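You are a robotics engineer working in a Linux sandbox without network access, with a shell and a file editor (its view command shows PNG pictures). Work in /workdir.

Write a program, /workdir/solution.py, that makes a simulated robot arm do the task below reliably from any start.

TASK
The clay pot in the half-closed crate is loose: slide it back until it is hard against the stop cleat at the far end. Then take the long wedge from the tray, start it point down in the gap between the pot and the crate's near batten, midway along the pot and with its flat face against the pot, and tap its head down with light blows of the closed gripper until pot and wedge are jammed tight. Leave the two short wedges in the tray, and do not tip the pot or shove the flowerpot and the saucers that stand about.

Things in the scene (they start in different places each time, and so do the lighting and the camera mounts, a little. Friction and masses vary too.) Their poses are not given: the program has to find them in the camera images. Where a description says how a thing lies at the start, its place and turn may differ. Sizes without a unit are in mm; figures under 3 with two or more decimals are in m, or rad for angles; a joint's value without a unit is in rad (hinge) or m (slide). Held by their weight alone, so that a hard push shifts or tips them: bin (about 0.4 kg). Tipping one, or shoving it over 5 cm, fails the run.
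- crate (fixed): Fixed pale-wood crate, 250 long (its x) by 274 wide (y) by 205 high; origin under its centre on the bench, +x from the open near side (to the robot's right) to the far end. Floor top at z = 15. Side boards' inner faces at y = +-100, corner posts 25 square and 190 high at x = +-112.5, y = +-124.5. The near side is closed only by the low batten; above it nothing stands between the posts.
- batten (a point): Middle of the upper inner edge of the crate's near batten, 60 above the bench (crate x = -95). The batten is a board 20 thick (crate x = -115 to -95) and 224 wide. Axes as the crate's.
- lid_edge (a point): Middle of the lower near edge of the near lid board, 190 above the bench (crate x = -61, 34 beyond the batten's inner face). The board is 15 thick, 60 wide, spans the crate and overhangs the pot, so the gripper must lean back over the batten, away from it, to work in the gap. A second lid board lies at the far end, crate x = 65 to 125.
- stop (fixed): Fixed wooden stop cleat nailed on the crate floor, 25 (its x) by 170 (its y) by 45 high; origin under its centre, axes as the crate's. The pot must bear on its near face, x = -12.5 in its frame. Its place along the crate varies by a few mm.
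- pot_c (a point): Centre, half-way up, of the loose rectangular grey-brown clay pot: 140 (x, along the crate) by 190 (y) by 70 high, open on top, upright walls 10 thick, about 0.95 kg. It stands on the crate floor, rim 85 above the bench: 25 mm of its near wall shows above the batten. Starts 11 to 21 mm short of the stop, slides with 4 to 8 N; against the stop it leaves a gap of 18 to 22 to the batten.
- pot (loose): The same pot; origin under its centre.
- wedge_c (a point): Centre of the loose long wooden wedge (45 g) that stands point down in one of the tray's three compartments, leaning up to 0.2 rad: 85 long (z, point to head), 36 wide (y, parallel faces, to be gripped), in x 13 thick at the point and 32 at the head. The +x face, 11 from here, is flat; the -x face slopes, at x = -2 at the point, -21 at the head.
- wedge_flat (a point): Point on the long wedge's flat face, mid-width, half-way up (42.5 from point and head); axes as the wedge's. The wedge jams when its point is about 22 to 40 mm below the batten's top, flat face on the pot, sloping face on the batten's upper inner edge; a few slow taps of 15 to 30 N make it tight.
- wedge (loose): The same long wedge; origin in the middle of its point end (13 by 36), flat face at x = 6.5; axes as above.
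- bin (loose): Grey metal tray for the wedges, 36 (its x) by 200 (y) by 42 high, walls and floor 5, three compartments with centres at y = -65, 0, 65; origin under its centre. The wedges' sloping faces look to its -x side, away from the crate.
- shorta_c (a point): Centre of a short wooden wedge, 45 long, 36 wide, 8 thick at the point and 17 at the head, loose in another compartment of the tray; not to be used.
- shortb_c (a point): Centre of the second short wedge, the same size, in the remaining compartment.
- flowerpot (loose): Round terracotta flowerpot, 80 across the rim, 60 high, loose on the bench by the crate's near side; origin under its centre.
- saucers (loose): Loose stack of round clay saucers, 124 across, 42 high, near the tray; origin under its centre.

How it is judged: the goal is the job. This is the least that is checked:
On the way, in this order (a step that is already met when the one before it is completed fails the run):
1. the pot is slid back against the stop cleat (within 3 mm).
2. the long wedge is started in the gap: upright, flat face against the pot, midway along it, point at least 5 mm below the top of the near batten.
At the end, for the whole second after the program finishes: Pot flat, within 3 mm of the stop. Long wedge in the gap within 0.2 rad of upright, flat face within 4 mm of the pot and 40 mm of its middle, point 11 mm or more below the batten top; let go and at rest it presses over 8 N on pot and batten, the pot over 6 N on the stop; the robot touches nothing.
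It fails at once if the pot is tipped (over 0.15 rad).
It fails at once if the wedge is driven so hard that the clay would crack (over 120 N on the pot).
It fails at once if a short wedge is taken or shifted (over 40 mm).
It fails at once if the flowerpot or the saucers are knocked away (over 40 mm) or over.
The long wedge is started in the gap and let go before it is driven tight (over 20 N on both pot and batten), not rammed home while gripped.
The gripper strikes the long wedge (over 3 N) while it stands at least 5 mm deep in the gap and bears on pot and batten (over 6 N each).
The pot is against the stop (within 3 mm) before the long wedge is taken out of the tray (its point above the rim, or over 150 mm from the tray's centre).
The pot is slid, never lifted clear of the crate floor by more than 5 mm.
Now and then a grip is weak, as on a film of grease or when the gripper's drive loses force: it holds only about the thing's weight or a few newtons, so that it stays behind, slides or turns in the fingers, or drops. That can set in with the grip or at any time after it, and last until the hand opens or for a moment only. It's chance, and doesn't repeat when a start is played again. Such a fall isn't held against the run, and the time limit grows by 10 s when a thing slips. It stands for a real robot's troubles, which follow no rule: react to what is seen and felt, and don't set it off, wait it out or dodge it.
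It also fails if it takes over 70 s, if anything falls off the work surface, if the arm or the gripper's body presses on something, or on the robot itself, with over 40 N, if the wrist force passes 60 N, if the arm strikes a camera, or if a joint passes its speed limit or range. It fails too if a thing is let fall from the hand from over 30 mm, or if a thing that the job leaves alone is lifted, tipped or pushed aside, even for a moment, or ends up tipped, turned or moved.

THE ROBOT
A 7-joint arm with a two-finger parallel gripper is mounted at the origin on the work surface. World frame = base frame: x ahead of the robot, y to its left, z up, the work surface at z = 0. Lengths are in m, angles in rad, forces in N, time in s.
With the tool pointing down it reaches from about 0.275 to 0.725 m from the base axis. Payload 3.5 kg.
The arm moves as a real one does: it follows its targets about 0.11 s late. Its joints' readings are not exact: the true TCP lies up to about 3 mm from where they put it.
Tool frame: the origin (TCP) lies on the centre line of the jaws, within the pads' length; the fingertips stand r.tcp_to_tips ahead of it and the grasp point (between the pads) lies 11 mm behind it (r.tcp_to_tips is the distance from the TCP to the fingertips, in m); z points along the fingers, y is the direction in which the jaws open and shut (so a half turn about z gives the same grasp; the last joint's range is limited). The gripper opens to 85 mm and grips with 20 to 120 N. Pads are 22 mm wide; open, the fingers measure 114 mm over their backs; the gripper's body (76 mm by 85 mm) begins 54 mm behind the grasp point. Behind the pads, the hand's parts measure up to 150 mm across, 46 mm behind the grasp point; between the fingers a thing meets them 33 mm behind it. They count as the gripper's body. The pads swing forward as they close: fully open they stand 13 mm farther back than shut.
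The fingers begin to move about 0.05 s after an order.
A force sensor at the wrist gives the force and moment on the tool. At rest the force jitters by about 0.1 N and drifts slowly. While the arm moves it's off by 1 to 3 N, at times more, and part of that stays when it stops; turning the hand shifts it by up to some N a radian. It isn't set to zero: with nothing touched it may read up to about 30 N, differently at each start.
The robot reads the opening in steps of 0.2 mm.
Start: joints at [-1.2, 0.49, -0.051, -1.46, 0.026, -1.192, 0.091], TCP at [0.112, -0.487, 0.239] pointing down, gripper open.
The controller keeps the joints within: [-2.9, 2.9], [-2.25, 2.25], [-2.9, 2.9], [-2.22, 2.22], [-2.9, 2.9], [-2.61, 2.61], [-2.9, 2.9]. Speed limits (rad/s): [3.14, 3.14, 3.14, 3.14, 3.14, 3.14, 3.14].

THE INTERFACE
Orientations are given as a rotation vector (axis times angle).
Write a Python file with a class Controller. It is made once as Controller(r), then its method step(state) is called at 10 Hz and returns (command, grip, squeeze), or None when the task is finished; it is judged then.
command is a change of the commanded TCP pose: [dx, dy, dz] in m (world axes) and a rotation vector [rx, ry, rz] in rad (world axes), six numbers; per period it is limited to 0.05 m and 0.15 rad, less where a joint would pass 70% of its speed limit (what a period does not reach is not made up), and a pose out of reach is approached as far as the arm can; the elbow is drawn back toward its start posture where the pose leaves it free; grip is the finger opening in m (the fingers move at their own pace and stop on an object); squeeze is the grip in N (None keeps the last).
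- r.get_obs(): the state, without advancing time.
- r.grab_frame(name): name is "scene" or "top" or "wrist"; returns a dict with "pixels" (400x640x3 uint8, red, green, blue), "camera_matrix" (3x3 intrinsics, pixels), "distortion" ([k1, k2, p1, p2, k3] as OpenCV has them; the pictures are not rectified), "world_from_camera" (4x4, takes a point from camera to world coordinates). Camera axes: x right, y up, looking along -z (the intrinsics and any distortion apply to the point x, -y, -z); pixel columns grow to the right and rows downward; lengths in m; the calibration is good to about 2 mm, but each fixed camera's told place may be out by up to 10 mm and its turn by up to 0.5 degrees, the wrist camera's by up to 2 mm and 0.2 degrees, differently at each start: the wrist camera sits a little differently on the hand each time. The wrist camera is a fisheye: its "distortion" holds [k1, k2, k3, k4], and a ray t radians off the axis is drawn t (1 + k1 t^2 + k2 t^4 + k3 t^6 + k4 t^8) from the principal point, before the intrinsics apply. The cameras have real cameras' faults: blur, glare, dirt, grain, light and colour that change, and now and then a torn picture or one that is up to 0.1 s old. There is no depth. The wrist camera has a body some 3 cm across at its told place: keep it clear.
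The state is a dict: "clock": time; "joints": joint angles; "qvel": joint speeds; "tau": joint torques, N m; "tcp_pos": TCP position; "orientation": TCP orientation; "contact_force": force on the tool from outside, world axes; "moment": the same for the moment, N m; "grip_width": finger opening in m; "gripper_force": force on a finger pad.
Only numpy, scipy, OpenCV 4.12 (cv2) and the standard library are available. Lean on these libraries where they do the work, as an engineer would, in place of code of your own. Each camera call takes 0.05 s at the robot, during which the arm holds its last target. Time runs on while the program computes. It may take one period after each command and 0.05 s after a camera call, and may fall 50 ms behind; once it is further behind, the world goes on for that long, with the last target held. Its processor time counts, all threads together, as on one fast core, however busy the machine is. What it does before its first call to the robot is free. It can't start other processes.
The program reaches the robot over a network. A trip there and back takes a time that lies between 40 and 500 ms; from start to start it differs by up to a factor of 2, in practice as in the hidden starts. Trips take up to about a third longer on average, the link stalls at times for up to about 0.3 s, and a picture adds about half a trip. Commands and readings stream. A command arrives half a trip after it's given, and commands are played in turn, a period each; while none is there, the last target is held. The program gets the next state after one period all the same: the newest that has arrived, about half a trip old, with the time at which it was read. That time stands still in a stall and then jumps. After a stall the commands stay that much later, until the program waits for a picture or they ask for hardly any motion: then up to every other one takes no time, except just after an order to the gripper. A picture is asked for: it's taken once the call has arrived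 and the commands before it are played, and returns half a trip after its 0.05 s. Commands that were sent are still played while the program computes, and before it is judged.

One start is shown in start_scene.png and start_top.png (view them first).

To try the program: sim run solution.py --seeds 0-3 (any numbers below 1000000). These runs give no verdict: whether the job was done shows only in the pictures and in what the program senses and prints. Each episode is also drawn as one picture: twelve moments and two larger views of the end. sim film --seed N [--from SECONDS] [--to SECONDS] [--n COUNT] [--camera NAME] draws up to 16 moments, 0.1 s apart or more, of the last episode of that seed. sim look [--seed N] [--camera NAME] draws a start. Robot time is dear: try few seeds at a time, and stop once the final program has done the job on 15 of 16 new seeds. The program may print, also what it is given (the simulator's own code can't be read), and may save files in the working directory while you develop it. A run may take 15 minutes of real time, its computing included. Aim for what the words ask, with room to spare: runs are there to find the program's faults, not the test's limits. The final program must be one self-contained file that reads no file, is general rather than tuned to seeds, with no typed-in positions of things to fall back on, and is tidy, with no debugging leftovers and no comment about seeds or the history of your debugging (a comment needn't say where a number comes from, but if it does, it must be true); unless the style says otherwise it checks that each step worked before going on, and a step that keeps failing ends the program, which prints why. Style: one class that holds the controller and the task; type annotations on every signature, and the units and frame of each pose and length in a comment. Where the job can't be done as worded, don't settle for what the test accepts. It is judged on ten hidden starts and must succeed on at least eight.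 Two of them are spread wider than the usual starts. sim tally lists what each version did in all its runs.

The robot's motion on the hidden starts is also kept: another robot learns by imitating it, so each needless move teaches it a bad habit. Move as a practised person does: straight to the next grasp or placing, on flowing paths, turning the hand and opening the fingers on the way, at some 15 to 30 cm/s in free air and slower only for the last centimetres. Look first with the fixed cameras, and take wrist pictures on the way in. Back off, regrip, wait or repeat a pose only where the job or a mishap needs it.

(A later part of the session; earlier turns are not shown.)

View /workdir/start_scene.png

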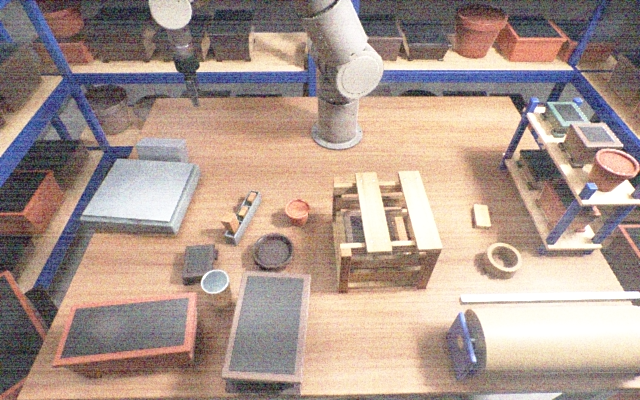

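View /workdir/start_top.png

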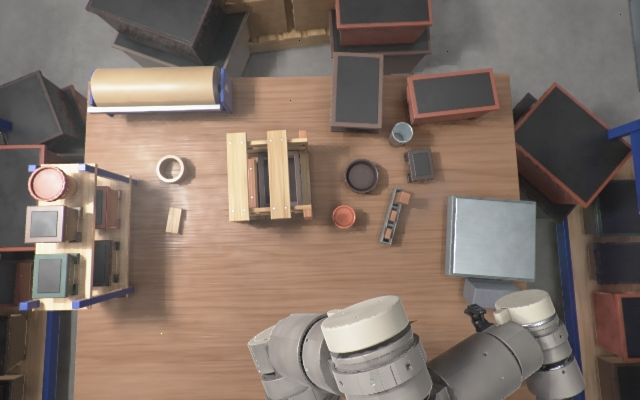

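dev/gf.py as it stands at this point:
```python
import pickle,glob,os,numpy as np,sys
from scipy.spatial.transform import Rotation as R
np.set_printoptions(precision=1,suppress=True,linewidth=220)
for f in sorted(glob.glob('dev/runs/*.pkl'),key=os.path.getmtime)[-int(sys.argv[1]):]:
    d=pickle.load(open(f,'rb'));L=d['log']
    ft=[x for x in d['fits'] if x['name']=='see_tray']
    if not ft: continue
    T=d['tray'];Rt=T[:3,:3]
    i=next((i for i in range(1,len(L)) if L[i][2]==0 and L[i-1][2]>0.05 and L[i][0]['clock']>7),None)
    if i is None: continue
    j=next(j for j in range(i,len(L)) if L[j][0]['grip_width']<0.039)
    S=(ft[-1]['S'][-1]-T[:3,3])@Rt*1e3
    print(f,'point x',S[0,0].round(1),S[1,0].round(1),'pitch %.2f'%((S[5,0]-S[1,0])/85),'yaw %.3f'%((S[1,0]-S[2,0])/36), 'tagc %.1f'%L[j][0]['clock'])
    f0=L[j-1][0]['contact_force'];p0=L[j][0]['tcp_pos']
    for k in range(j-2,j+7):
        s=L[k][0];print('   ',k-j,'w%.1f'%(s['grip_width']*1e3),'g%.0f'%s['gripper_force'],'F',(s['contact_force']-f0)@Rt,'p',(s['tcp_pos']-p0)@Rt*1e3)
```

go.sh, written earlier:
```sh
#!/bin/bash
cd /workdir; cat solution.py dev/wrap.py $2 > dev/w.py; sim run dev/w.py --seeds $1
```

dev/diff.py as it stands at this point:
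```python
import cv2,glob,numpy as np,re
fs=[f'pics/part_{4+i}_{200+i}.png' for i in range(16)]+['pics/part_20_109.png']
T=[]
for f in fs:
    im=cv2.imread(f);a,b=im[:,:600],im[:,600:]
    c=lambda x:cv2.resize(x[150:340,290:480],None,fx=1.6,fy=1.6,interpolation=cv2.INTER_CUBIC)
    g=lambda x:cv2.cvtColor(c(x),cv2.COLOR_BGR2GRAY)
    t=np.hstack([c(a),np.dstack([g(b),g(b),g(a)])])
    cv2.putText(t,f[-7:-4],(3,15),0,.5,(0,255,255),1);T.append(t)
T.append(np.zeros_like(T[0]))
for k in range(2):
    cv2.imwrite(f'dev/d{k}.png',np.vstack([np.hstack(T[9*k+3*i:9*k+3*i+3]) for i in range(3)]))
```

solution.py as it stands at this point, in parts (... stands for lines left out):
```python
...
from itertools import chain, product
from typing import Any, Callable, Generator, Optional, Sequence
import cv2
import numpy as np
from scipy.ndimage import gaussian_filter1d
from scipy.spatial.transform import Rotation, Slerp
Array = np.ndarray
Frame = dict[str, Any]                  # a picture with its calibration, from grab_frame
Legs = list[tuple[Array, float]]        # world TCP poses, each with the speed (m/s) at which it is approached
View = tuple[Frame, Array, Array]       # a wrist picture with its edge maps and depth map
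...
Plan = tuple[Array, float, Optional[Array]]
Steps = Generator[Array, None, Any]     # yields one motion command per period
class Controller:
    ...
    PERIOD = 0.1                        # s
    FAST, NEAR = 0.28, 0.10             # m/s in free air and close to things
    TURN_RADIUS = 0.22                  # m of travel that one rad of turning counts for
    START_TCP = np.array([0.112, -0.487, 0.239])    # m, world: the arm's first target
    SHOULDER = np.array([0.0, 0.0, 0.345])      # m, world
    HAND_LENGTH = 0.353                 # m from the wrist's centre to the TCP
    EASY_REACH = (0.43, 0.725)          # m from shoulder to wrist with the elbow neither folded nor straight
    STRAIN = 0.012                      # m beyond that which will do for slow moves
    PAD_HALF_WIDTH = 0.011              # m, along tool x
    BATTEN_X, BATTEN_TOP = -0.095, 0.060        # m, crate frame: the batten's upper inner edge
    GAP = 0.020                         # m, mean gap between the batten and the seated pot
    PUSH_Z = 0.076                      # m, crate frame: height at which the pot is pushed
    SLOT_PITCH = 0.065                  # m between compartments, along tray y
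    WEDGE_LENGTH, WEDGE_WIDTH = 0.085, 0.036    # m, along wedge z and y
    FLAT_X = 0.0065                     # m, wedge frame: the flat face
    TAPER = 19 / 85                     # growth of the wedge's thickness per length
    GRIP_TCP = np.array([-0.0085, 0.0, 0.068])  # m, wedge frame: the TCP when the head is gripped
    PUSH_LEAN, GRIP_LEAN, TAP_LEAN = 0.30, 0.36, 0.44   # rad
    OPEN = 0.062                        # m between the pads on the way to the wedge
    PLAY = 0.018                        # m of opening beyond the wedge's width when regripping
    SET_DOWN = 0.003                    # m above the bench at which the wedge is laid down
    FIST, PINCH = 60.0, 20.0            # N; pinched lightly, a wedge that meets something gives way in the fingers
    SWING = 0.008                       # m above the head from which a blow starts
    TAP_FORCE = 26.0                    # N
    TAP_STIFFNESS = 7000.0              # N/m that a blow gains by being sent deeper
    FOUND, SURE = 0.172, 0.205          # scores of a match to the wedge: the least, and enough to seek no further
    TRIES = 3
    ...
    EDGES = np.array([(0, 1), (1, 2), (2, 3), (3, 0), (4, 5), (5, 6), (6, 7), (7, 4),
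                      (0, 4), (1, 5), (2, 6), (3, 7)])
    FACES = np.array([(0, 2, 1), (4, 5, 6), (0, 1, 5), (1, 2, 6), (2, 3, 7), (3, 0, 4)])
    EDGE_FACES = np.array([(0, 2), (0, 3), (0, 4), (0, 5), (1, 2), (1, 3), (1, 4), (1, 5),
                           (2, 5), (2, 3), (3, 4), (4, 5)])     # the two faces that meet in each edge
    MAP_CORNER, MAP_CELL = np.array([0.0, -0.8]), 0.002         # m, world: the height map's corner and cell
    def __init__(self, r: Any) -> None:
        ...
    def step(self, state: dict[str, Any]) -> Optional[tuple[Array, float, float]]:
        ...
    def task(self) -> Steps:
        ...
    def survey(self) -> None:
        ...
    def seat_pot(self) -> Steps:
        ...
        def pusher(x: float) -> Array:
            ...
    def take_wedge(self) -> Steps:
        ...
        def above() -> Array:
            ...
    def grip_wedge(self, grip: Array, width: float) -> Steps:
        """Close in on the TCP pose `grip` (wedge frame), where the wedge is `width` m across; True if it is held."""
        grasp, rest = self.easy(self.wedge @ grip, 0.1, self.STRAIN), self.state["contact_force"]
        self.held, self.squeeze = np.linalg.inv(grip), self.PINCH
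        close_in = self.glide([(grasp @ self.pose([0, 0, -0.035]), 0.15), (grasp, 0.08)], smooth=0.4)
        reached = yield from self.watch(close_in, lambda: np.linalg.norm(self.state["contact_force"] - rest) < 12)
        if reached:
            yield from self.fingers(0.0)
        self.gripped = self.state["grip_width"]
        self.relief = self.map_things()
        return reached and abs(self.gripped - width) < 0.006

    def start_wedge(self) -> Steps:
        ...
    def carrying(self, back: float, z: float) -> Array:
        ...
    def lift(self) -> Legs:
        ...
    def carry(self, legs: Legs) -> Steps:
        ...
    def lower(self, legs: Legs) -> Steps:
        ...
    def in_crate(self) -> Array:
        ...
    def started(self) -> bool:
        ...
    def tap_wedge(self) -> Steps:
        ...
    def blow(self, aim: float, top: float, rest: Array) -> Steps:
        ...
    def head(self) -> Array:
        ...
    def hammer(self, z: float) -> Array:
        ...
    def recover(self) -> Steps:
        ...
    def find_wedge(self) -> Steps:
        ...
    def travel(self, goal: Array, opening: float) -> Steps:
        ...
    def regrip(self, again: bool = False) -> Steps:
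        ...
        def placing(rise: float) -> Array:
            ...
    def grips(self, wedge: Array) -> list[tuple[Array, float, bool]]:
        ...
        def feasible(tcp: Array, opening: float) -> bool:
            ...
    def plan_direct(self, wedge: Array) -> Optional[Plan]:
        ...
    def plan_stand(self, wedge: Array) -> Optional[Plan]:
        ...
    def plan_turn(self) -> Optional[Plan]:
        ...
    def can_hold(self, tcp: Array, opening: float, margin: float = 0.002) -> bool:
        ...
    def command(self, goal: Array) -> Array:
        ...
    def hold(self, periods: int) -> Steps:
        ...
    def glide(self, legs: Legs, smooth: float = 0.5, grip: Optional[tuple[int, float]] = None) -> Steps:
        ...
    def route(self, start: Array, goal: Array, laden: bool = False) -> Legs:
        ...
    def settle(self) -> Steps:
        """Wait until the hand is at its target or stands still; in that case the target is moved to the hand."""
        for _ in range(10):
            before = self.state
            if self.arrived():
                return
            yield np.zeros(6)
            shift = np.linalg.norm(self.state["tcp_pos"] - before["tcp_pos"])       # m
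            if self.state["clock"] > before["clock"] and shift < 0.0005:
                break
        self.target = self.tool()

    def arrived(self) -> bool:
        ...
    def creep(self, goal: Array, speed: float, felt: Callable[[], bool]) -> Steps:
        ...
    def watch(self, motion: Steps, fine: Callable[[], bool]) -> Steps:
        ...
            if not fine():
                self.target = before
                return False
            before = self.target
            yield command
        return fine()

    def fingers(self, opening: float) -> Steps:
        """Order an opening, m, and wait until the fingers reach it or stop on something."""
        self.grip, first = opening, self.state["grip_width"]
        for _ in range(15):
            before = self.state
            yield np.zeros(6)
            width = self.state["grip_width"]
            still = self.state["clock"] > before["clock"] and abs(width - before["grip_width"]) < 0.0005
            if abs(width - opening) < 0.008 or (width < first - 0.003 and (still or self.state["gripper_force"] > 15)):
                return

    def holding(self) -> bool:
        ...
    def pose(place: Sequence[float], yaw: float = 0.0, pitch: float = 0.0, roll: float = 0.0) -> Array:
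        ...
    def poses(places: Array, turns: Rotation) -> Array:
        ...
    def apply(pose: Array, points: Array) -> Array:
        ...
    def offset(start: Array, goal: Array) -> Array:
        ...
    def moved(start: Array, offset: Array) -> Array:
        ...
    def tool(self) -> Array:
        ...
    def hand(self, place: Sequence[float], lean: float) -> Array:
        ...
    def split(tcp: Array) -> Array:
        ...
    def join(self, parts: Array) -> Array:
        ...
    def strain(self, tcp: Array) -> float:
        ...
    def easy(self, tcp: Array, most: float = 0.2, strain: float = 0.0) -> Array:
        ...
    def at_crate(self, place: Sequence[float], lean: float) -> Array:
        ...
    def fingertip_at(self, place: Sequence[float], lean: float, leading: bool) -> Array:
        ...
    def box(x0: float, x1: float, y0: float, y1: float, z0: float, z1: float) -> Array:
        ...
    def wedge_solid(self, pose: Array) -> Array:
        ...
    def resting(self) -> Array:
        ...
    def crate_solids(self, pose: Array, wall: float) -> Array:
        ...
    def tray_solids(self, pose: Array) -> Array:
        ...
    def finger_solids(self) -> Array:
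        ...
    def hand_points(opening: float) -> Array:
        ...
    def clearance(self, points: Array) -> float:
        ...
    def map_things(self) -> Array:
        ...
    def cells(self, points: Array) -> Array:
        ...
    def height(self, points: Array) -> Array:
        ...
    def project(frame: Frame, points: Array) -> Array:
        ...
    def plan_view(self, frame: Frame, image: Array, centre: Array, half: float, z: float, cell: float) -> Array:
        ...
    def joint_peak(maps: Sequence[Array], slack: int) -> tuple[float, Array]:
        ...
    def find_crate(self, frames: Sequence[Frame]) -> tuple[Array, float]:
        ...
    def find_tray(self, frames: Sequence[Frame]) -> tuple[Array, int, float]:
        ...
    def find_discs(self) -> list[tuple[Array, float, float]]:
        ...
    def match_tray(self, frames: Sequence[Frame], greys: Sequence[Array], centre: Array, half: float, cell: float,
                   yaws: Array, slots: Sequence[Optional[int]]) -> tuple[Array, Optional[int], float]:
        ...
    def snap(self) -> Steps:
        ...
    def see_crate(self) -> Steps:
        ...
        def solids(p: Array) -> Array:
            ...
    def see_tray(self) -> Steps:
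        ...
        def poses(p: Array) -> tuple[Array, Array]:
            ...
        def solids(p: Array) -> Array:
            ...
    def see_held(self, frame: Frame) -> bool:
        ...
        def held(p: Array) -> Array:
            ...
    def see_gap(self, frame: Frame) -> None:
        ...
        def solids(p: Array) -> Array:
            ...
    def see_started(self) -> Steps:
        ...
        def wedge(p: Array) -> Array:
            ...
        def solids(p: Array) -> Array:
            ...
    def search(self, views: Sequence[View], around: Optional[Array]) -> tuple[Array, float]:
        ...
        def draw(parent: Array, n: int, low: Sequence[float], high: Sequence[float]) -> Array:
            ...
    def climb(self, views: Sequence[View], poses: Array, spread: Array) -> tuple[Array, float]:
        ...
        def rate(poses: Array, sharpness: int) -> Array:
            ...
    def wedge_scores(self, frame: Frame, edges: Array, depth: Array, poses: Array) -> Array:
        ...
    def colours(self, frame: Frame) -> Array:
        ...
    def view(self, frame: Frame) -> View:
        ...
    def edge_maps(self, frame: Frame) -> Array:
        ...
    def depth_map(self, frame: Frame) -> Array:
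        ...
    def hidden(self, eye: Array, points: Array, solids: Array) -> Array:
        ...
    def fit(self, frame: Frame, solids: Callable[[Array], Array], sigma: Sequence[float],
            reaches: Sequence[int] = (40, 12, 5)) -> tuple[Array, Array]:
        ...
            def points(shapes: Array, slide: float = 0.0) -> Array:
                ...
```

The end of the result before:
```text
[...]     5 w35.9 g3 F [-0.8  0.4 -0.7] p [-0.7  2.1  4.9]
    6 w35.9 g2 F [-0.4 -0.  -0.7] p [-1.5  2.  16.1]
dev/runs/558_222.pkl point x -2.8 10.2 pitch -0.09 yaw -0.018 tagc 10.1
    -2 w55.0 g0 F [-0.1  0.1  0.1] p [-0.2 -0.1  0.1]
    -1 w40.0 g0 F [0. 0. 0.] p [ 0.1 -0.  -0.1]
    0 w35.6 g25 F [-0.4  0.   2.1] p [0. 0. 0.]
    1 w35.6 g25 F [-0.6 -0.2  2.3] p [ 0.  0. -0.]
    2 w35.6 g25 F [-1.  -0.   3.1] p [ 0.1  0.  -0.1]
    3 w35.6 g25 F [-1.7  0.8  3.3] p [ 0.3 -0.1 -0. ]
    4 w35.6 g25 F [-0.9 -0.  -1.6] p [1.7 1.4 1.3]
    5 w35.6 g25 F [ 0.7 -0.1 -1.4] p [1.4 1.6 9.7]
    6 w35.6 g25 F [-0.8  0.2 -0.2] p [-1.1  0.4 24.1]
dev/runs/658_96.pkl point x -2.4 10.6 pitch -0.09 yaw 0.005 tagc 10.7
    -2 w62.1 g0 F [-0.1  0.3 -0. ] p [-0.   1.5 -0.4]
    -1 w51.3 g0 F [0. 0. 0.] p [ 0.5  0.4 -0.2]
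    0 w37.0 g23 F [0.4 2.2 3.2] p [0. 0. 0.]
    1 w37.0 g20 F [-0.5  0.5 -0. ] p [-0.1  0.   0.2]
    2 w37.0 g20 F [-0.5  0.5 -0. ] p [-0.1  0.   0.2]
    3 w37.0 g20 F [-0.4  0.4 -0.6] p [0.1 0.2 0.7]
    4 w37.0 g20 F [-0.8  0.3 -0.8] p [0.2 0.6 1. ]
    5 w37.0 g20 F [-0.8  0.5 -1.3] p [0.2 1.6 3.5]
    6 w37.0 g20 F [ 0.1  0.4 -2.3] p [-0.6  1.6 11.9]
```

```bash
cd /workdir && cp solution.py dev/v15.py && python3 - <<'E'
s=open('solution.py').read()
def rep(a,b):
    global s
    assert s.count(a)==1,a
    s=s.replace(a,b)
rep('''        """Close in on the TCP pose `grip` (wedge frame), where the wedge is `width` m across; True if it is held."""
        grasp, rest = self.easy(self.wedge @ grip, 0.1, self.STRAIN), self.state["contact_force"]
''','''        """Close in on the TCP pose `grip` (wedge frame), where the wedge is `width` m across; True if it is held.

        A standing wedge is gripped with the hand already rising, so that it does not press on the tray and rock it.
        """
        rise = 0.0015 if self.wedge[2, 2] > 0.9 else 0.0        # m per period
        grasp = self.easy(self.pose([0, 0, -rise]) @ self.wedge @ grip, 0.1, self.STRAIN)
        rest = self.state["contact_force"]
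''')
rep('''        if reached:
            yield from self.fingers(0.0)
''','''        if reached:
            yield from self.fingers(0.0, rise)
''')
rep('''    def fingers(self, opening: float) -> Steps:
        """Order an opening, m, and wait until the fingers reach it or stop on something."""
''','''    def fingers(self, opening: float, rise: float = 0.0) -> Steps:
        """Order an opening, m, and rise by `rise` m a period until the fingers reach it or stop on something."""
''')
rep('''            before = self.state
            yield np.zeros(6)
            width = self.state''','''            before = self.state
            yield self.command(self.pose([0, 0, rise]) @ self.target)
            width = self.state''')
open('solution.py','w').write(s)
E
sed -n 87,99p solution.py; dev/go.sh 215,2,3,7 2>&1 | grep -v "tap\|see_crate\|see_gap"; sim tally | tail -1; python3 dev/gf.py 4
```

```text
    def step(self, state: dict[str, Any]) -> Optional[tuple[Array, float, float]]:
        self.state = state
        try:
            command = next(self.script)
        except StopIteration:
            return None
        except RuntimeError as why:
            print(f"Stopped: {why}.")
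            return None
        return command, self.grip, self.squeeze

    # ---------------------------------------------------------------- the task

seed 215: ran (22.26 s, 0.73 s of it while the program computed)
  peaks (forces smoothed over 0.04 s; joint_speed as a share of its limit): {'wrist_N': 25.79, 'joint_speed': 0.23}
  printed:
    tag 619_185 crate yaw 0.20 tray [ 0.57 -0.12] 0.30 0
    6.3 gap 22.36
    8.5 see_tray [ -6.79   7.82  -1.2   14.11  -0.16  -2.9  -10.01   8.9 ] [0.7  0.59 0.71]
    12.3 see_held [  0.38  -0.78  -1.81 -19.07   2.72] [0.71]
    12.3 see_held [  0.48  -0.79  -2.06 -19.54  -1.96] [0.71]
    12.3 see_held [   0.5    -0.77   -2.08 -238.03    2.14] [0.75]
    12.3 see_held [  0.25  -0.82  -1.8  102.02  -1.29] [0.72]
    15.6 search 0.2 [-81.09   0.49  27.52] [0.   0.01 1.  ]
    15.6 see_started [ 0.26 -0.13 -0.18 -0.04  0.19  0.67 -0.27 -8.99  4.83] [0.41 0.52 0.41 0.52 0.5  0.54]
    20.7 search 0.21 [-82.37   0.36  27.12] [0. 0. 1.]
    20.7 see_started [-0.   -0.2   0.19 -0.03  0.17 -1.02 -3.23 -5.89  0.85] [0.44 0.51 0.47 0.57 0.5  0.48]
    Done: the pot is against the stop and the wedge is tight.
seed 2: ran (23.57 s, 0.69 s of it while the program computed)
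  peaks (forces smoothed over 0.04 s; joint_speed as a share of its limit): {'wrist_N': 22.56, 'joint_speed': 0.26}
  printed:
    tag 672_78 crate yaw 0.25 tray [ 0.43 -0.28] -0.24 0
    6.2 gap 19.88
    9.1 see_tray [-5.08  6.37  0.8   7.11 -0.33  0.55  8.9  15.74] [0.73 0.62 0.7 ]
    13.4 see_held [ -1.1   -0.52   0.97 -17.34   4.42] [0.72]
    13.4 see_held [ -0.84  -0.78  -1.13 -44.99 -12.7 ] [0.73]
    13.4 see_held [ -0.72  -0.77  -2.98 102.64  11.51] [0.5]
    13.4 see_held [ -0.78  -0.81  -1.33 102.52 -12.32] [0.73]
    16.3 search 0.22 [-81.02  -0.4   26.79] [ 0.   -0.02  1.  ]
    16.3 see_started [ 0.08 -0.42  0.73 -0.58  1.4  -0.91 11.46 10.81 -2.66] [0.46 0.5  0.39 0.5  0.52 0.58]
    22.0 search 0.23 [-82.75   0.24  26.85] [ 0.   -0.01  1.  ]
    22.0 see_started [  0.48   0.2   -0.2   -0.31  -0.84  -1.52 -11.81   2.72 -11.86] [0.45 0.51 0.38 0.53 0.53 0.62]
    Done: the pot is against the stop and the wedge is tight.
seed 3: ran (20.73 s, 0.68 s of it while the program computed)
  peaks (forces smoothed over 0.04 s; joint_speed as a share of its limit): {'wrist_N': 25.54, 'joint_speed': 0.34}
  printed:
    tag 500_57 crate yaw 0.05 tray [ 0.51 -0.29] 0.20 0
    5.5 gap 21.04
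    7.7 see_tray [ 3.86  1.08  0.01 -1.15  0.9   2.89 -5.94  7.  ] [0.72 0.54 0.67]
    11.5 see_held [  0.08  -0.85  -2.72 -18.61   8.11] [0.8]
    11.5 see_held [  0.72  -1.22  -3.72 -23.56   0.62] [0.81]
    11.5 see_held [  -0.9     0.01    0.34 -216.26   21.18] [0.81]
    11.5 see_held [  0.82  -1.14  -3.88 123.26   3.49] [0.81]
    14.2 search 0.23 [-81.43   1.22  34.97] [0. 0. 1.]
    14.2 see_started [-0.33 -0.23  0.4  -0.41 -0.57  0.65 -2.32  3.17 -5.69] [0.34 0.52 0.46 0.46 0.46 0.59]
    19.2 search 0.22 [-82.75   1.74  33.67] [0.   0.01 1.  ]
    19.2 see_started [-0.36 -0.    0.71 -0.3  -0.03 -0.16 -1.28  1.32  8.16] [0.37 0.53 0.47 0.51 0.45 0.58]
    Done: the pot is against the stop and the wedge is tight.
seed 7: ran (22.57 s, 0.66 s of it while the program computed)
  peaks (forces smoothed over 0.04 s; joint_speed as a share of its limit): {'wrist_N': 26.0, 'joint_speed': 0.22}
  printed:
    tag 602_211 crate yaw -0.20 tray [ 0.51 -0.2 ] -0.76 -1
    6.0 gap 20.71
    8.7 see_tray [ 1.07 -2.48 -0.38  3.93 -1.   -3.71 -1.86  8.08] [0.72 0.51 0.77]
    13.1 see_held [ -0.49  -0.88  -0.8  -28.42  -4.17] [0.77]
    13.1 see_held [ -0.04  -1.15  -1.6  -36.97  -6.32] [0.78]
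    13.1 see_held [  -0.24   -1.02   -1.26 -251.98   -5.17] [0.83]
    13.1 see_held [ -0.02  -1.14  -1.64 112.48  -6.4 ] [0.76]
    15.9 search 0.23 [-78.89   0.99  29.09] [0.   0.01 1.  ]
    15.9 see_started [ 0.12 -0.02 -0.31 -0.01  0.13  3.11 11.13 -9.55 15.17] [0.33 0.54 0.54 0.34 0.59 0.65]
    21.0 search 0.22 [-81.36   2.99  27.57] [0.   0.04 1.  ]
    21.0 see_started [  0.4   -0.17  -0.18  -0.27  -1.23   2.55  24.11 -10.25  15.41] [0.38 0.56 0.52 0.45 0.66 0.61]
    Done: the pot is against the stop and the wedge is tight.
seed 2 drawn, picture: /workdir/pics/film_92_2.png
seed 3 drawn, picture: /workdir/pics/film_92_3.png
seed 7 drawn, picture: /workdir/pics/film_92_7.png
seed 215 drawn, picture: /workdir/pics/film_92_215.png
4 run
The program as it stands hasn't run.
dev/runs/619_185.pkl point x -2.8 10.1 pitch -0.09 yaw -0.010 tagc 9.9
    -2 w62.1 g0 F [0.1 0.2 0.1] p [-0.4 -0.2 -0.3]
    -1 w48.8 g0 F [0. 0. 0.] p [-0.4 -0.2 -0.2]
    0 w35.6 g28 F [ 0.4 -0.4  0.4] p [0. 0. 0.]
    1 w35.6 g27 F [ 0.   0.1 -0.4] p [-0.   0.5  1.9]
    2 w35.6 g27 F [ 0.2 -0.2 -0.6] p [-0.   0.4  3.5]
    3 w35.6 g27 F [-0.4  0.1 -0.7] p [-0.   1.   4.8]
    4 w35.6 g27 F [-0.2  0.4 -0.9] p [-0.1  1.   9.4]
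    5 w35.6 g27 F [ 0.4 -0.8 -0.5] p [-0.5  0.2 19.6]
    6 w35.6 g27 F [ 0.4 -1.2 -0.4] p [-2.7 -0.2 35.1]
dev/runs/500_57.pkl point x -1.7 11.3 pitch -0.09 yaw -0.006 tagc 9.1
    -2 w62.1 g0 F [-0.3  0.1  0.3] p [-0.2 -0.  -0.3]
    -1 w48.8 g0 F [0. 0. 0.] p [-0.2 -0.  -0.3]
    0 w35.6 g27 F [-0.2  0.  -0. ] p [0. 0. 0.]
    1 w35.6 g27 F [-1.2  0.1 -0.6] p [ 0.3 -0.5  2.1]
    2 w35.6 g27 F [-1.1  0.5 -0.2] p [ 0.3 -0.9  3.8]
    3 w35.6 g27 F [-1.2  0.5 -0.7] p [ 0.5 -0.4  5.1]
    4 w35.6 g27 F [-1.2  0.5 -0.7] p [1.2 0.9 9.1]
    5 w35.6 g27 F [-0.1  0.5 -0.2] p [ 0.3  0.6 19.2]
    6 w35.6 g27 F [-1. -0. -0.] p [-2.4 -0.1 35. ]
dev/runs/602_211.pkl point x -3.5 9.4 pitch -0.09 yaw -0.002 tagc 10.1
    -2 w62.1 g0 F [-0.3  0.1 -0. ] p [-0.8 -0.4 -0.2]
    -1 w52.5 g0 F [0. 0. 0.] p [ 0.2 -0.  -0.4]
    0 w37.6 g0 F [-0.2  0.3 -0.8] p [0. 0. 0.]
    1 w35.5 g28 F [-0.2  0.4 -0.8] p [-0.5 -0.5  2.4]
    2 w35.5 g28 F [-0.1  0.4 -0.8] p [-0.7 -0.6  4.4]
    3 w35.5 g28 F [-0.3  0.4 -0.5] p [-0.7 -0.7  5.7]
    4 w35.5 g28 F [-0.2  0.3 -1.4] p [-0.9 -0.2  6.6]
    5 w35.5 g28 F [-0.3  0.4 -0.5] p [-1.4  0.7 10.5]
    6 w35.5 g28 F [-0.5  1.5 -0.8] p [-2.4  1.9 19.3]
dev/runs/672_78.pkl point x -2.6 10.3 pitch -0.08 yaw 0.009 tagc 10.5
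    -2 w62.1 g0 F [-0.3 -0.4 -0. ] p [-1.2  0.5 -0.7]
    -1 w51.3 g0 F [0. 0. 0.] p [-0.9  0.4 -0.8]
    0 w35.5 g27 F [ 0.1 -0.2 -0.2] p [0. 0. 0.]
    1 w35.5 g27 F [-0.3 -0.1 -0.4] p [-0.  -0.1  2. ]
    2 w35.5 g27 F [ 0.4 -0.5 -0.1] p [-0.4 -0.1  3.6]
    3 w35.5 g27 F [-0.2 -0.2 -0.5] p [-0.4  0.4  4.8]
    4 w35.5 g27 F [-0.3  0.4 -0.4] p [-0.1  1.8  8.5]
    5 w35.5 g27 F [ 0.1 -0.1 -1.2] p [-1.   1.9 18.9]
    6 w35.5 g27 F [-0.1  0.7 -0.2] p [-2.9  0.7 32.1]
```

```bash
cd /workdir && sim tally | tail -3
```

```text
version 16, dev/idle.py: 2 runs, on seeds 2-3; peak wrist force 0 N, highest fall 0 mm, largest shift of a thing to be left alone 0 mm
version 17, dev/w.py: 4 runs, on seeds 2-3,7,215; peak wrist force 26 N, highest fall 3 mm, largest shift of a thing to be left alone 2 mm
The program as it stands hasn't run.
```

```bash
cd /workdir && python3 - <<'E'
s=open('solution.py').read()
def rep(a,b):
    global s
    assert s.count(a)==1,a
    s=s.replace(a,b)
rep('''        rise = 0.0015 if self.wedge[2, 2] > 0.9 else 0.0        # m per period
        grasp = self.easy(self.pose([0, 0, -rise]) @''','''        rise = self.wedge[:3, 2] * (0.0015 if self.wedge[2, 2] > 0.9 else 0.0)      # m per period, world
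        grasp = self.easy(self.pose(-rise) @''')
rep('''rise: float = 0.0) -> Steps:
        """Order an opening, m, and rise by `rise` m a period until the fingers reach it or stop on something."""
''','''drift: Sequence[float] = (0.0, 0.0, 0.0)) -> Steps:
        """Order an opening, m, and move by `drift` (m per period, world) until the fingers reach it or are stopped."""
''')
rep("self.command(self.pose([0, 0, rise]) @ self.target)","self.command(self.pose(drift) @ self.target)")
open('solution.py','w').write(s)
E
diff dev/v15.py solution.py; awk 'length>120' solution.py; sim run solution.py --seeds 300-307; sim tally | tail -1
```

```text
162,163c162,168
<         """Close in on the TCP pose `grip` (wedge frame), where the wedge is `width` m across; True if it is held."""
<         grasp, rest = self.easy(self.wedge @ grip, 0.1, self.STRAIN), self.state["contact_force"]
---
>         """Close in on the TCP pose `grip` (wedge frame), where the wedge is `width` m across; True if it is held.
> 
>         A standing wedge is gripped with the hand already rising, so that it does not press on the tray and rock it.
>         """
>         rise = self.wedge[:3, 2] * (0.0015 if self.wedge[2, 2] > 0.9 else 0.0)      # m per period, world
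>         grasp = self.easy(self.pose(-rise) @ self.wedge @ grip, 0.1, self.STRAIN)
>         rest = self.state["contact_force"]
168c173
<             yield from self.fingers(0.0)
---
>             yield from self.fingers(0.0, rise)
511,512c516,517
<     def fingers(self, opening: float) -> Steps:
<         """Order an opening, m, and wait until the fingers reach it or stop on something."""
---
>     def fingers(self, opening: float, drift: Sequence[float] = (0.0, 0.0, 0.0)) -> Steps:
>         """Order an opening, m, and move by `drift` (m per period, world) until the fingers reach it or are stopped."""
516c521
<             yield np.zeros(6)
---
>             yield self.command(self.pose(drift) @ self.target)
seed 300: ran (22.4 s, 0.73 s of it while the program computed)
  peaks (forces smoothed over 0.04 s; joint_speed as a share of its limit): {'wrist_N': 26.74, 'joint_speed': 0.21}
  printed:
    Done: the pot is against the stop and the wedge is tight.
seed 301: ran (23.66 s, 0.78 s of it while the program computed)
  peaks (forces smoothed over 0.04 s; joint_speed as a share of its limit): {'wrist_N': 22.52, 'joint_speed': 0.27}
  printed:
    Done: the pot is against the stop and the wedge is tight.
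seed 302: ran (22.34 s, 0.71 s of it while the program computed)
  peaks (forces smoothed over 0.04 s; joint_speed as a share of its limit): {'wrist_N': 25.48, 'joint_speed': 0.2}
  printed:
    Done: the pot is against the stop and the wedge is tight.
seed 303: ran (23.34 s, 0.68 s of it while the program computed)
  peaks (forces smoothed over 0.04 s; joint_speed as a share of its limit): {'wrist_N': 28.36, 'joint_speed': 0.24}
  printed:
    Done: the pot is against the stop and the wedge is tight.
seed 304: ran (22.1 s, 0.67 s of it while the program computed)
  peaks (forces smoothed over 0.04 s; joint_speed as a share of its limit): {'wrist_N': 23.41, 'joint_speed': 0.19}
  printed:
    Done: the pot is against the stop and the wedge is tight.
seed 305: ran (21.81 s, 0.78 s of it while the program computed)
  peaks (forces smoothed over 0.04 s; joint_speed as a share of its limit): {'wrist_N': 22.98, 'joint_speed': 0.22}
  printed:
    Done: the pot is against the stop and the wedge is tight.
seed 306: ran (22.19 s, 0.74 s of it while the program computed)
  peaks (forces smoothed over 0.04 s; joint_speed as a share of its limit): {'wrist_N': 25.54, 'joint_speed': 0.25}
  printed:
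    Done: the pot is against the stop and the wedge is tight.
seed 307: ran (25.15 s, 0.77 s of it while the program computed)
  peaks (forces smoothed over 0.04 s; joint_speed as a share of its limit): {'wrist_N': 24.89, 'joint_speed': 0.22}
  printed:
    Done: the pot is against the stop and the wedge is tight.
seed 300 drawn, picture: /workdir/pics/film_100_300.png
seed 301 drawn, picture: /workdir/pics/film_100_301.png
seed 302 drawn, picture: /workdir/pics/film_100_302.png
seed 303 drawn, picture: /workdir/pics/film_100_303.png
seed 304 drawn, picture: /workdir/pics/film_100_304.png
seed 305 drawn, picture: /workdir/pics/film_100_305.png
seed 306 drawn, picture: /workdir/pics/film_100_306.png
seed 307 drawn, picture: /workdir/pics/film_100_307.png
8 run
version 18, solution.py as it stands: 8 runs, on seeds 300-307; peak wrist force 28 N, highest fall 4 mm, largest shift of a thing to be left alone 1 mm
```

```bash
cd /workdir && sim run solution.py --seeds 308-315 | grep -v drawn; sim tally | tail -1; cat dev/mont.py; python3 -c "
import cv2;print(cv2.imread('pics/film_100_300.png').shape)"
```

```text
seed 308: ran (24.34 s, 0.64 s of it while the program computed)
  peaks (forces smoothed over 0.04 s; joint_speed as a share of its limit): {'wrist_N': 27.28, 'joint_speed': 0.2}
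  printed:
    Done: the pot is against the stop and the wedge is tight.
seed 309: ran (23.03 s, 0.63 s of it while the program computed)
  peaks (forces smoothed over 0.04 s; joint_speed as a share of its limit): {'wrist_N': 23.8, 'joint_speed': 0.2}
  printed:
    Done: the pot is against the stop and the wedge is tight.
seed 310: ran (22.27 s, 0.69 s of it while the program computed)
  peaks (forces smoothed over 0.04 s; joint_speed as a share of its limit): {'wrist_N': 25.49, 'joint_speed': 0.22}
  printed:
    Done: the pot is against the stop and the wedge is tight.
seed 311: ran (22.86 s, 0.69 s of it while the program computed)
  peaks (forces smoothed over 0.04 s; joint_speed as a share of its limit): {'wrist_N': 25.93, 'joint_speed': 0.2}
  printed:
    Done: the pot is against the stop and the wedge is tight.
seed 312: ran (22.87 s, 0.66 s of it while the program computed)
  peaks (forces smoothed over 0.04 s; joint_speed as a share of its limit): {'wrist_N': 27.13, 'joint_speed': 0.24}
  printed:
    Done: the pot is against the stop and the wedge is tight.
seed 313: ran (23.74 s, 0.68 s of it while the program computed)
  peaks (forces smoothed over 0.04 s; joint_speed as a share of its limit): {'wrist_N': 26.98, 'joint_speed': 0.21}
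  printed:
    Done: the pot is against the stop and the wedge is tight.
seed 314: ran (10.83 s, 0.34 s of it while the program computed)
  peaks (forces smoothed over 0.04 s; joint_speed as a share of its limit): {'wrist_N': 20.53, 'joint_speed': 0.23}
  printed:
    Stopped: the wrist camera does not show the long wedge in the tray.
seed 315: ran (22.82 s, 0.72 s of it while the program computed)
  peaks (forces smoothed over 0.04 s; joint_speed as a share of its limit): {'wrist_N': 26.24, 'joint_speed': 0.2}
  printed:
    Done: the pot is against the stop and the wedge is tight.
8 run
version 18, solution.py as it stands: 16 runs, on seeds 300-315; peak wrist force 28 N, highest fall 4 mm, largest shift of a thing to be left alone 1 mm
import pickle,cv2,numpy as np,glob
fs=sorted(glob.glob('/workdir/dev/data/c*.pkl'))
for cam,sl in (('top',np.s_[70:290,110:470]),('scene',np.s_[110:330,170:530])):
    ims=[pickle.load(open(f,'rb'))[cam]['pixels'][sl][...,::-1] for f in fs[:16]]
    m=np.vstack([np.hstack(ims[i*4:i*4+4]) for i in range(4)])
    cv2.imwrite(f'/workdir/dev/m_{cam}.png',cv2.resize(m,None,fx=1.35,fy=1.35,interpolation=cv2.INTER_CUBIC))
(1125, 1200, 3)
```

```bash
cd /workdir && sim film --seed 314 --from 7.5 --to 10.8 --n 6 --camera wrist; ls pics/*_314.png; cp $(ls -t pics/part*_314.png|head -1) dev/a.png; cp $(ls -t pics/film*_314.png|head -1) dev/b.png; python3 - <<'E'
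import cv2,glob,numpy as np
T=[]
for s in range(300,316):
    im=cv2.imread(sorted(glob.glob(f'pics/film_*_{s}.png'))[-1])[675:]
    t=cv2.resize(im,None,fx=.75,fy=.75,interpolation=cv2.INTER_AREA);cv2.putText(t,str(s),(3,35),0,.6,(0,255,255),2);T.append(t)
for k in range(2): cv2.imwrite(f'dev/d{k}.png',np.vstack([np.hstack(T[8*k+2*i:8*k+2*i+2]) for i in range(4)]))
E
```

View /workdir/dev/a.png

View /workdir/dev/b.png

View /workdir/dev/d0.png

View /workdir/dev/d1.png

```text
picture: /workdir/pics/part_27_314.png
pics/film_108_314.png
pics/part_27_314.png
```

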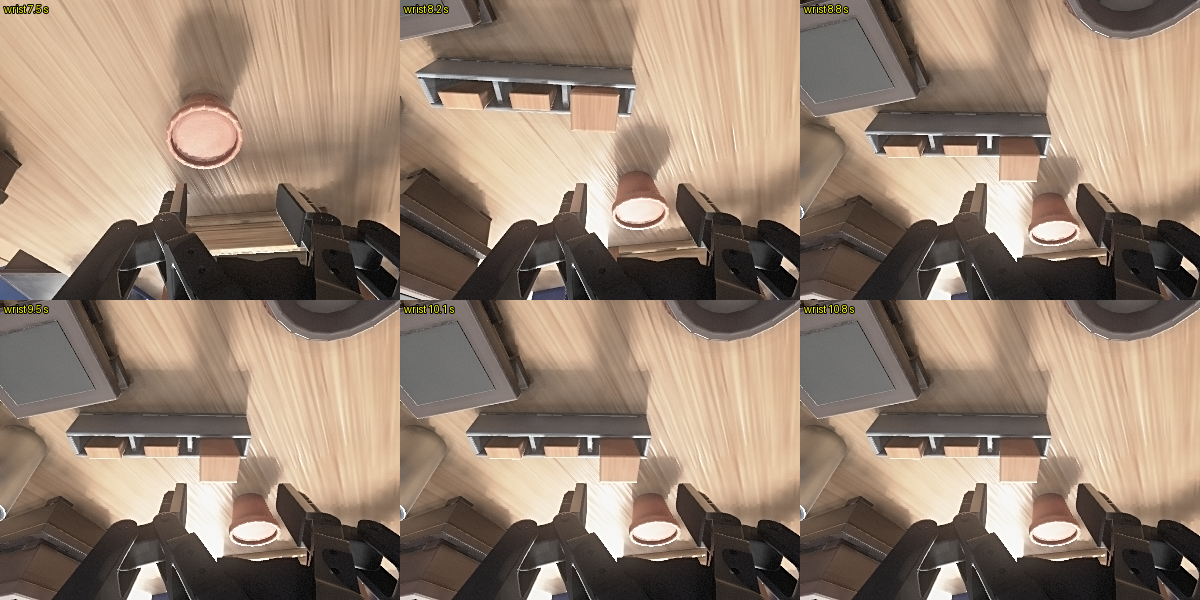

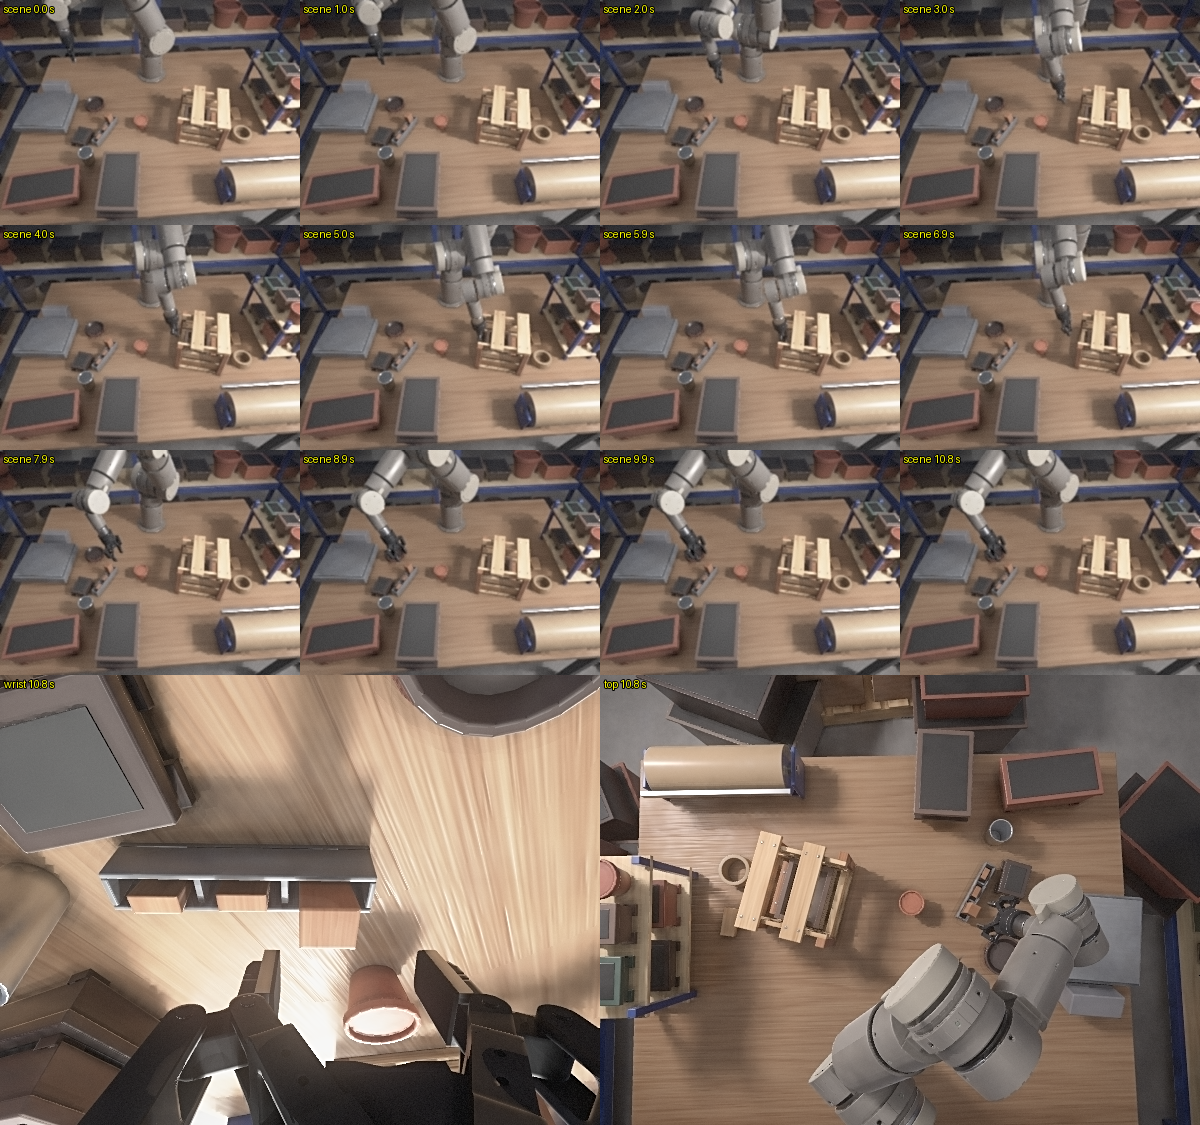

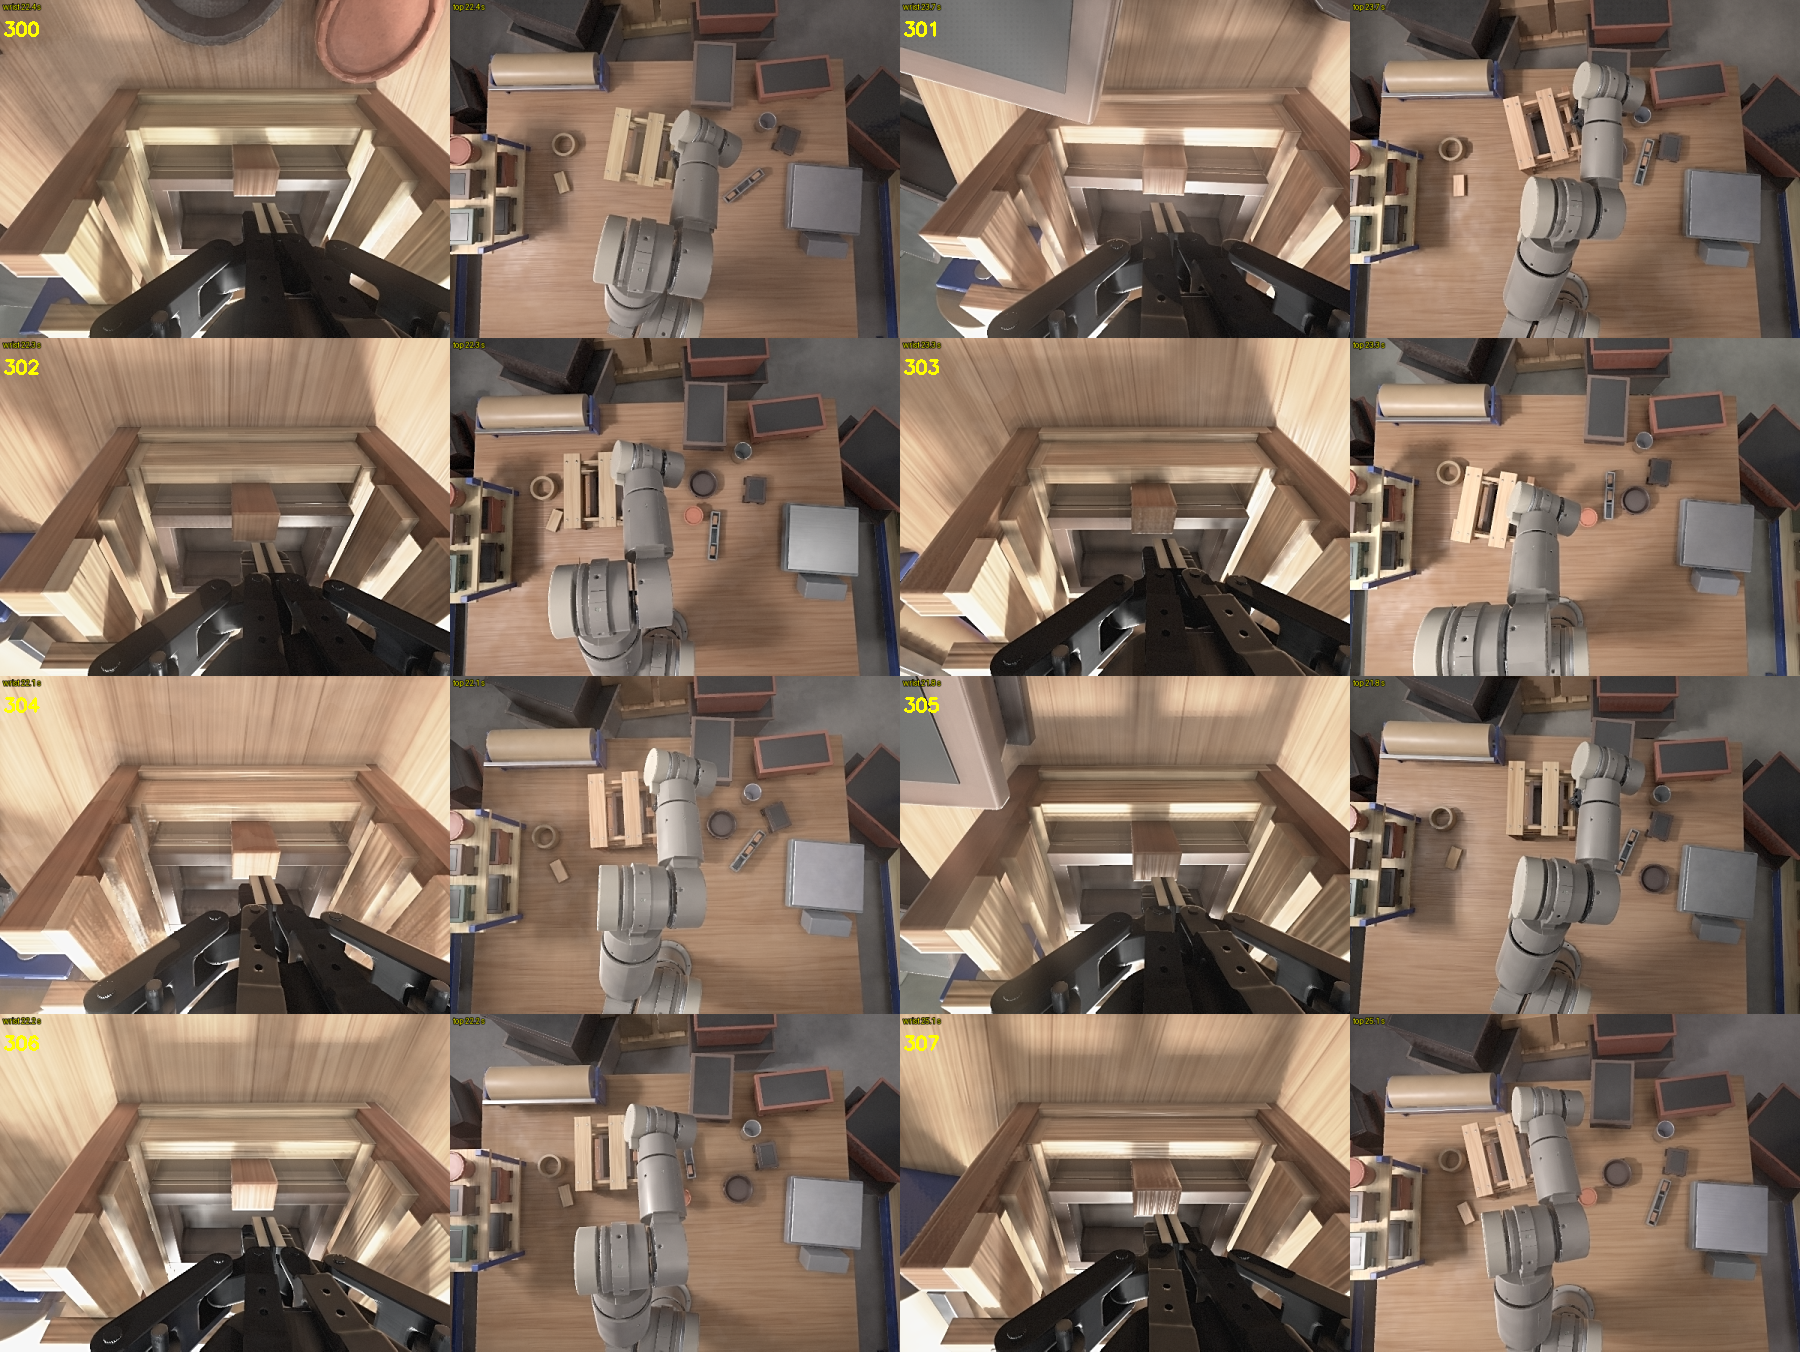

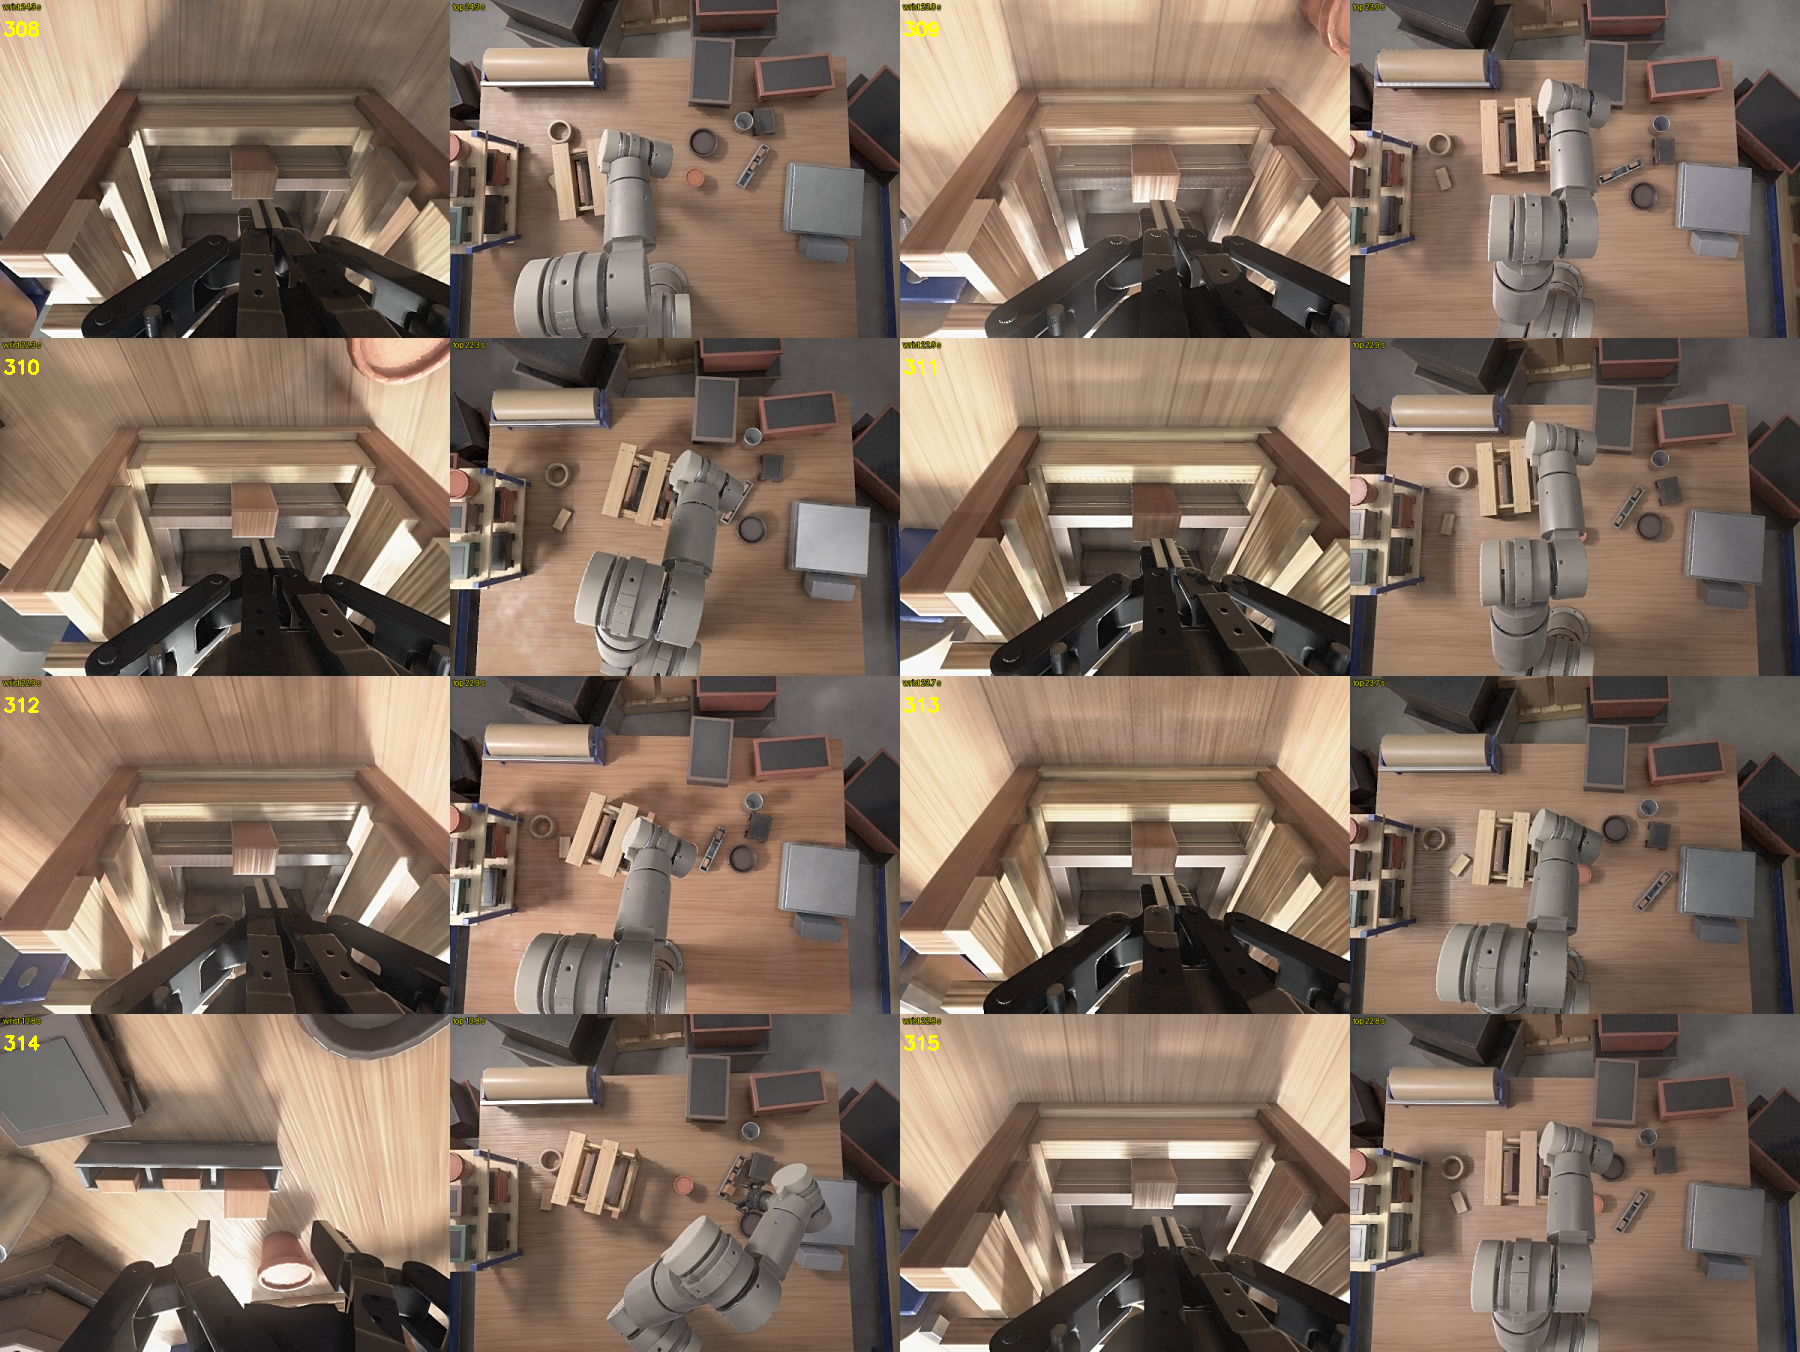

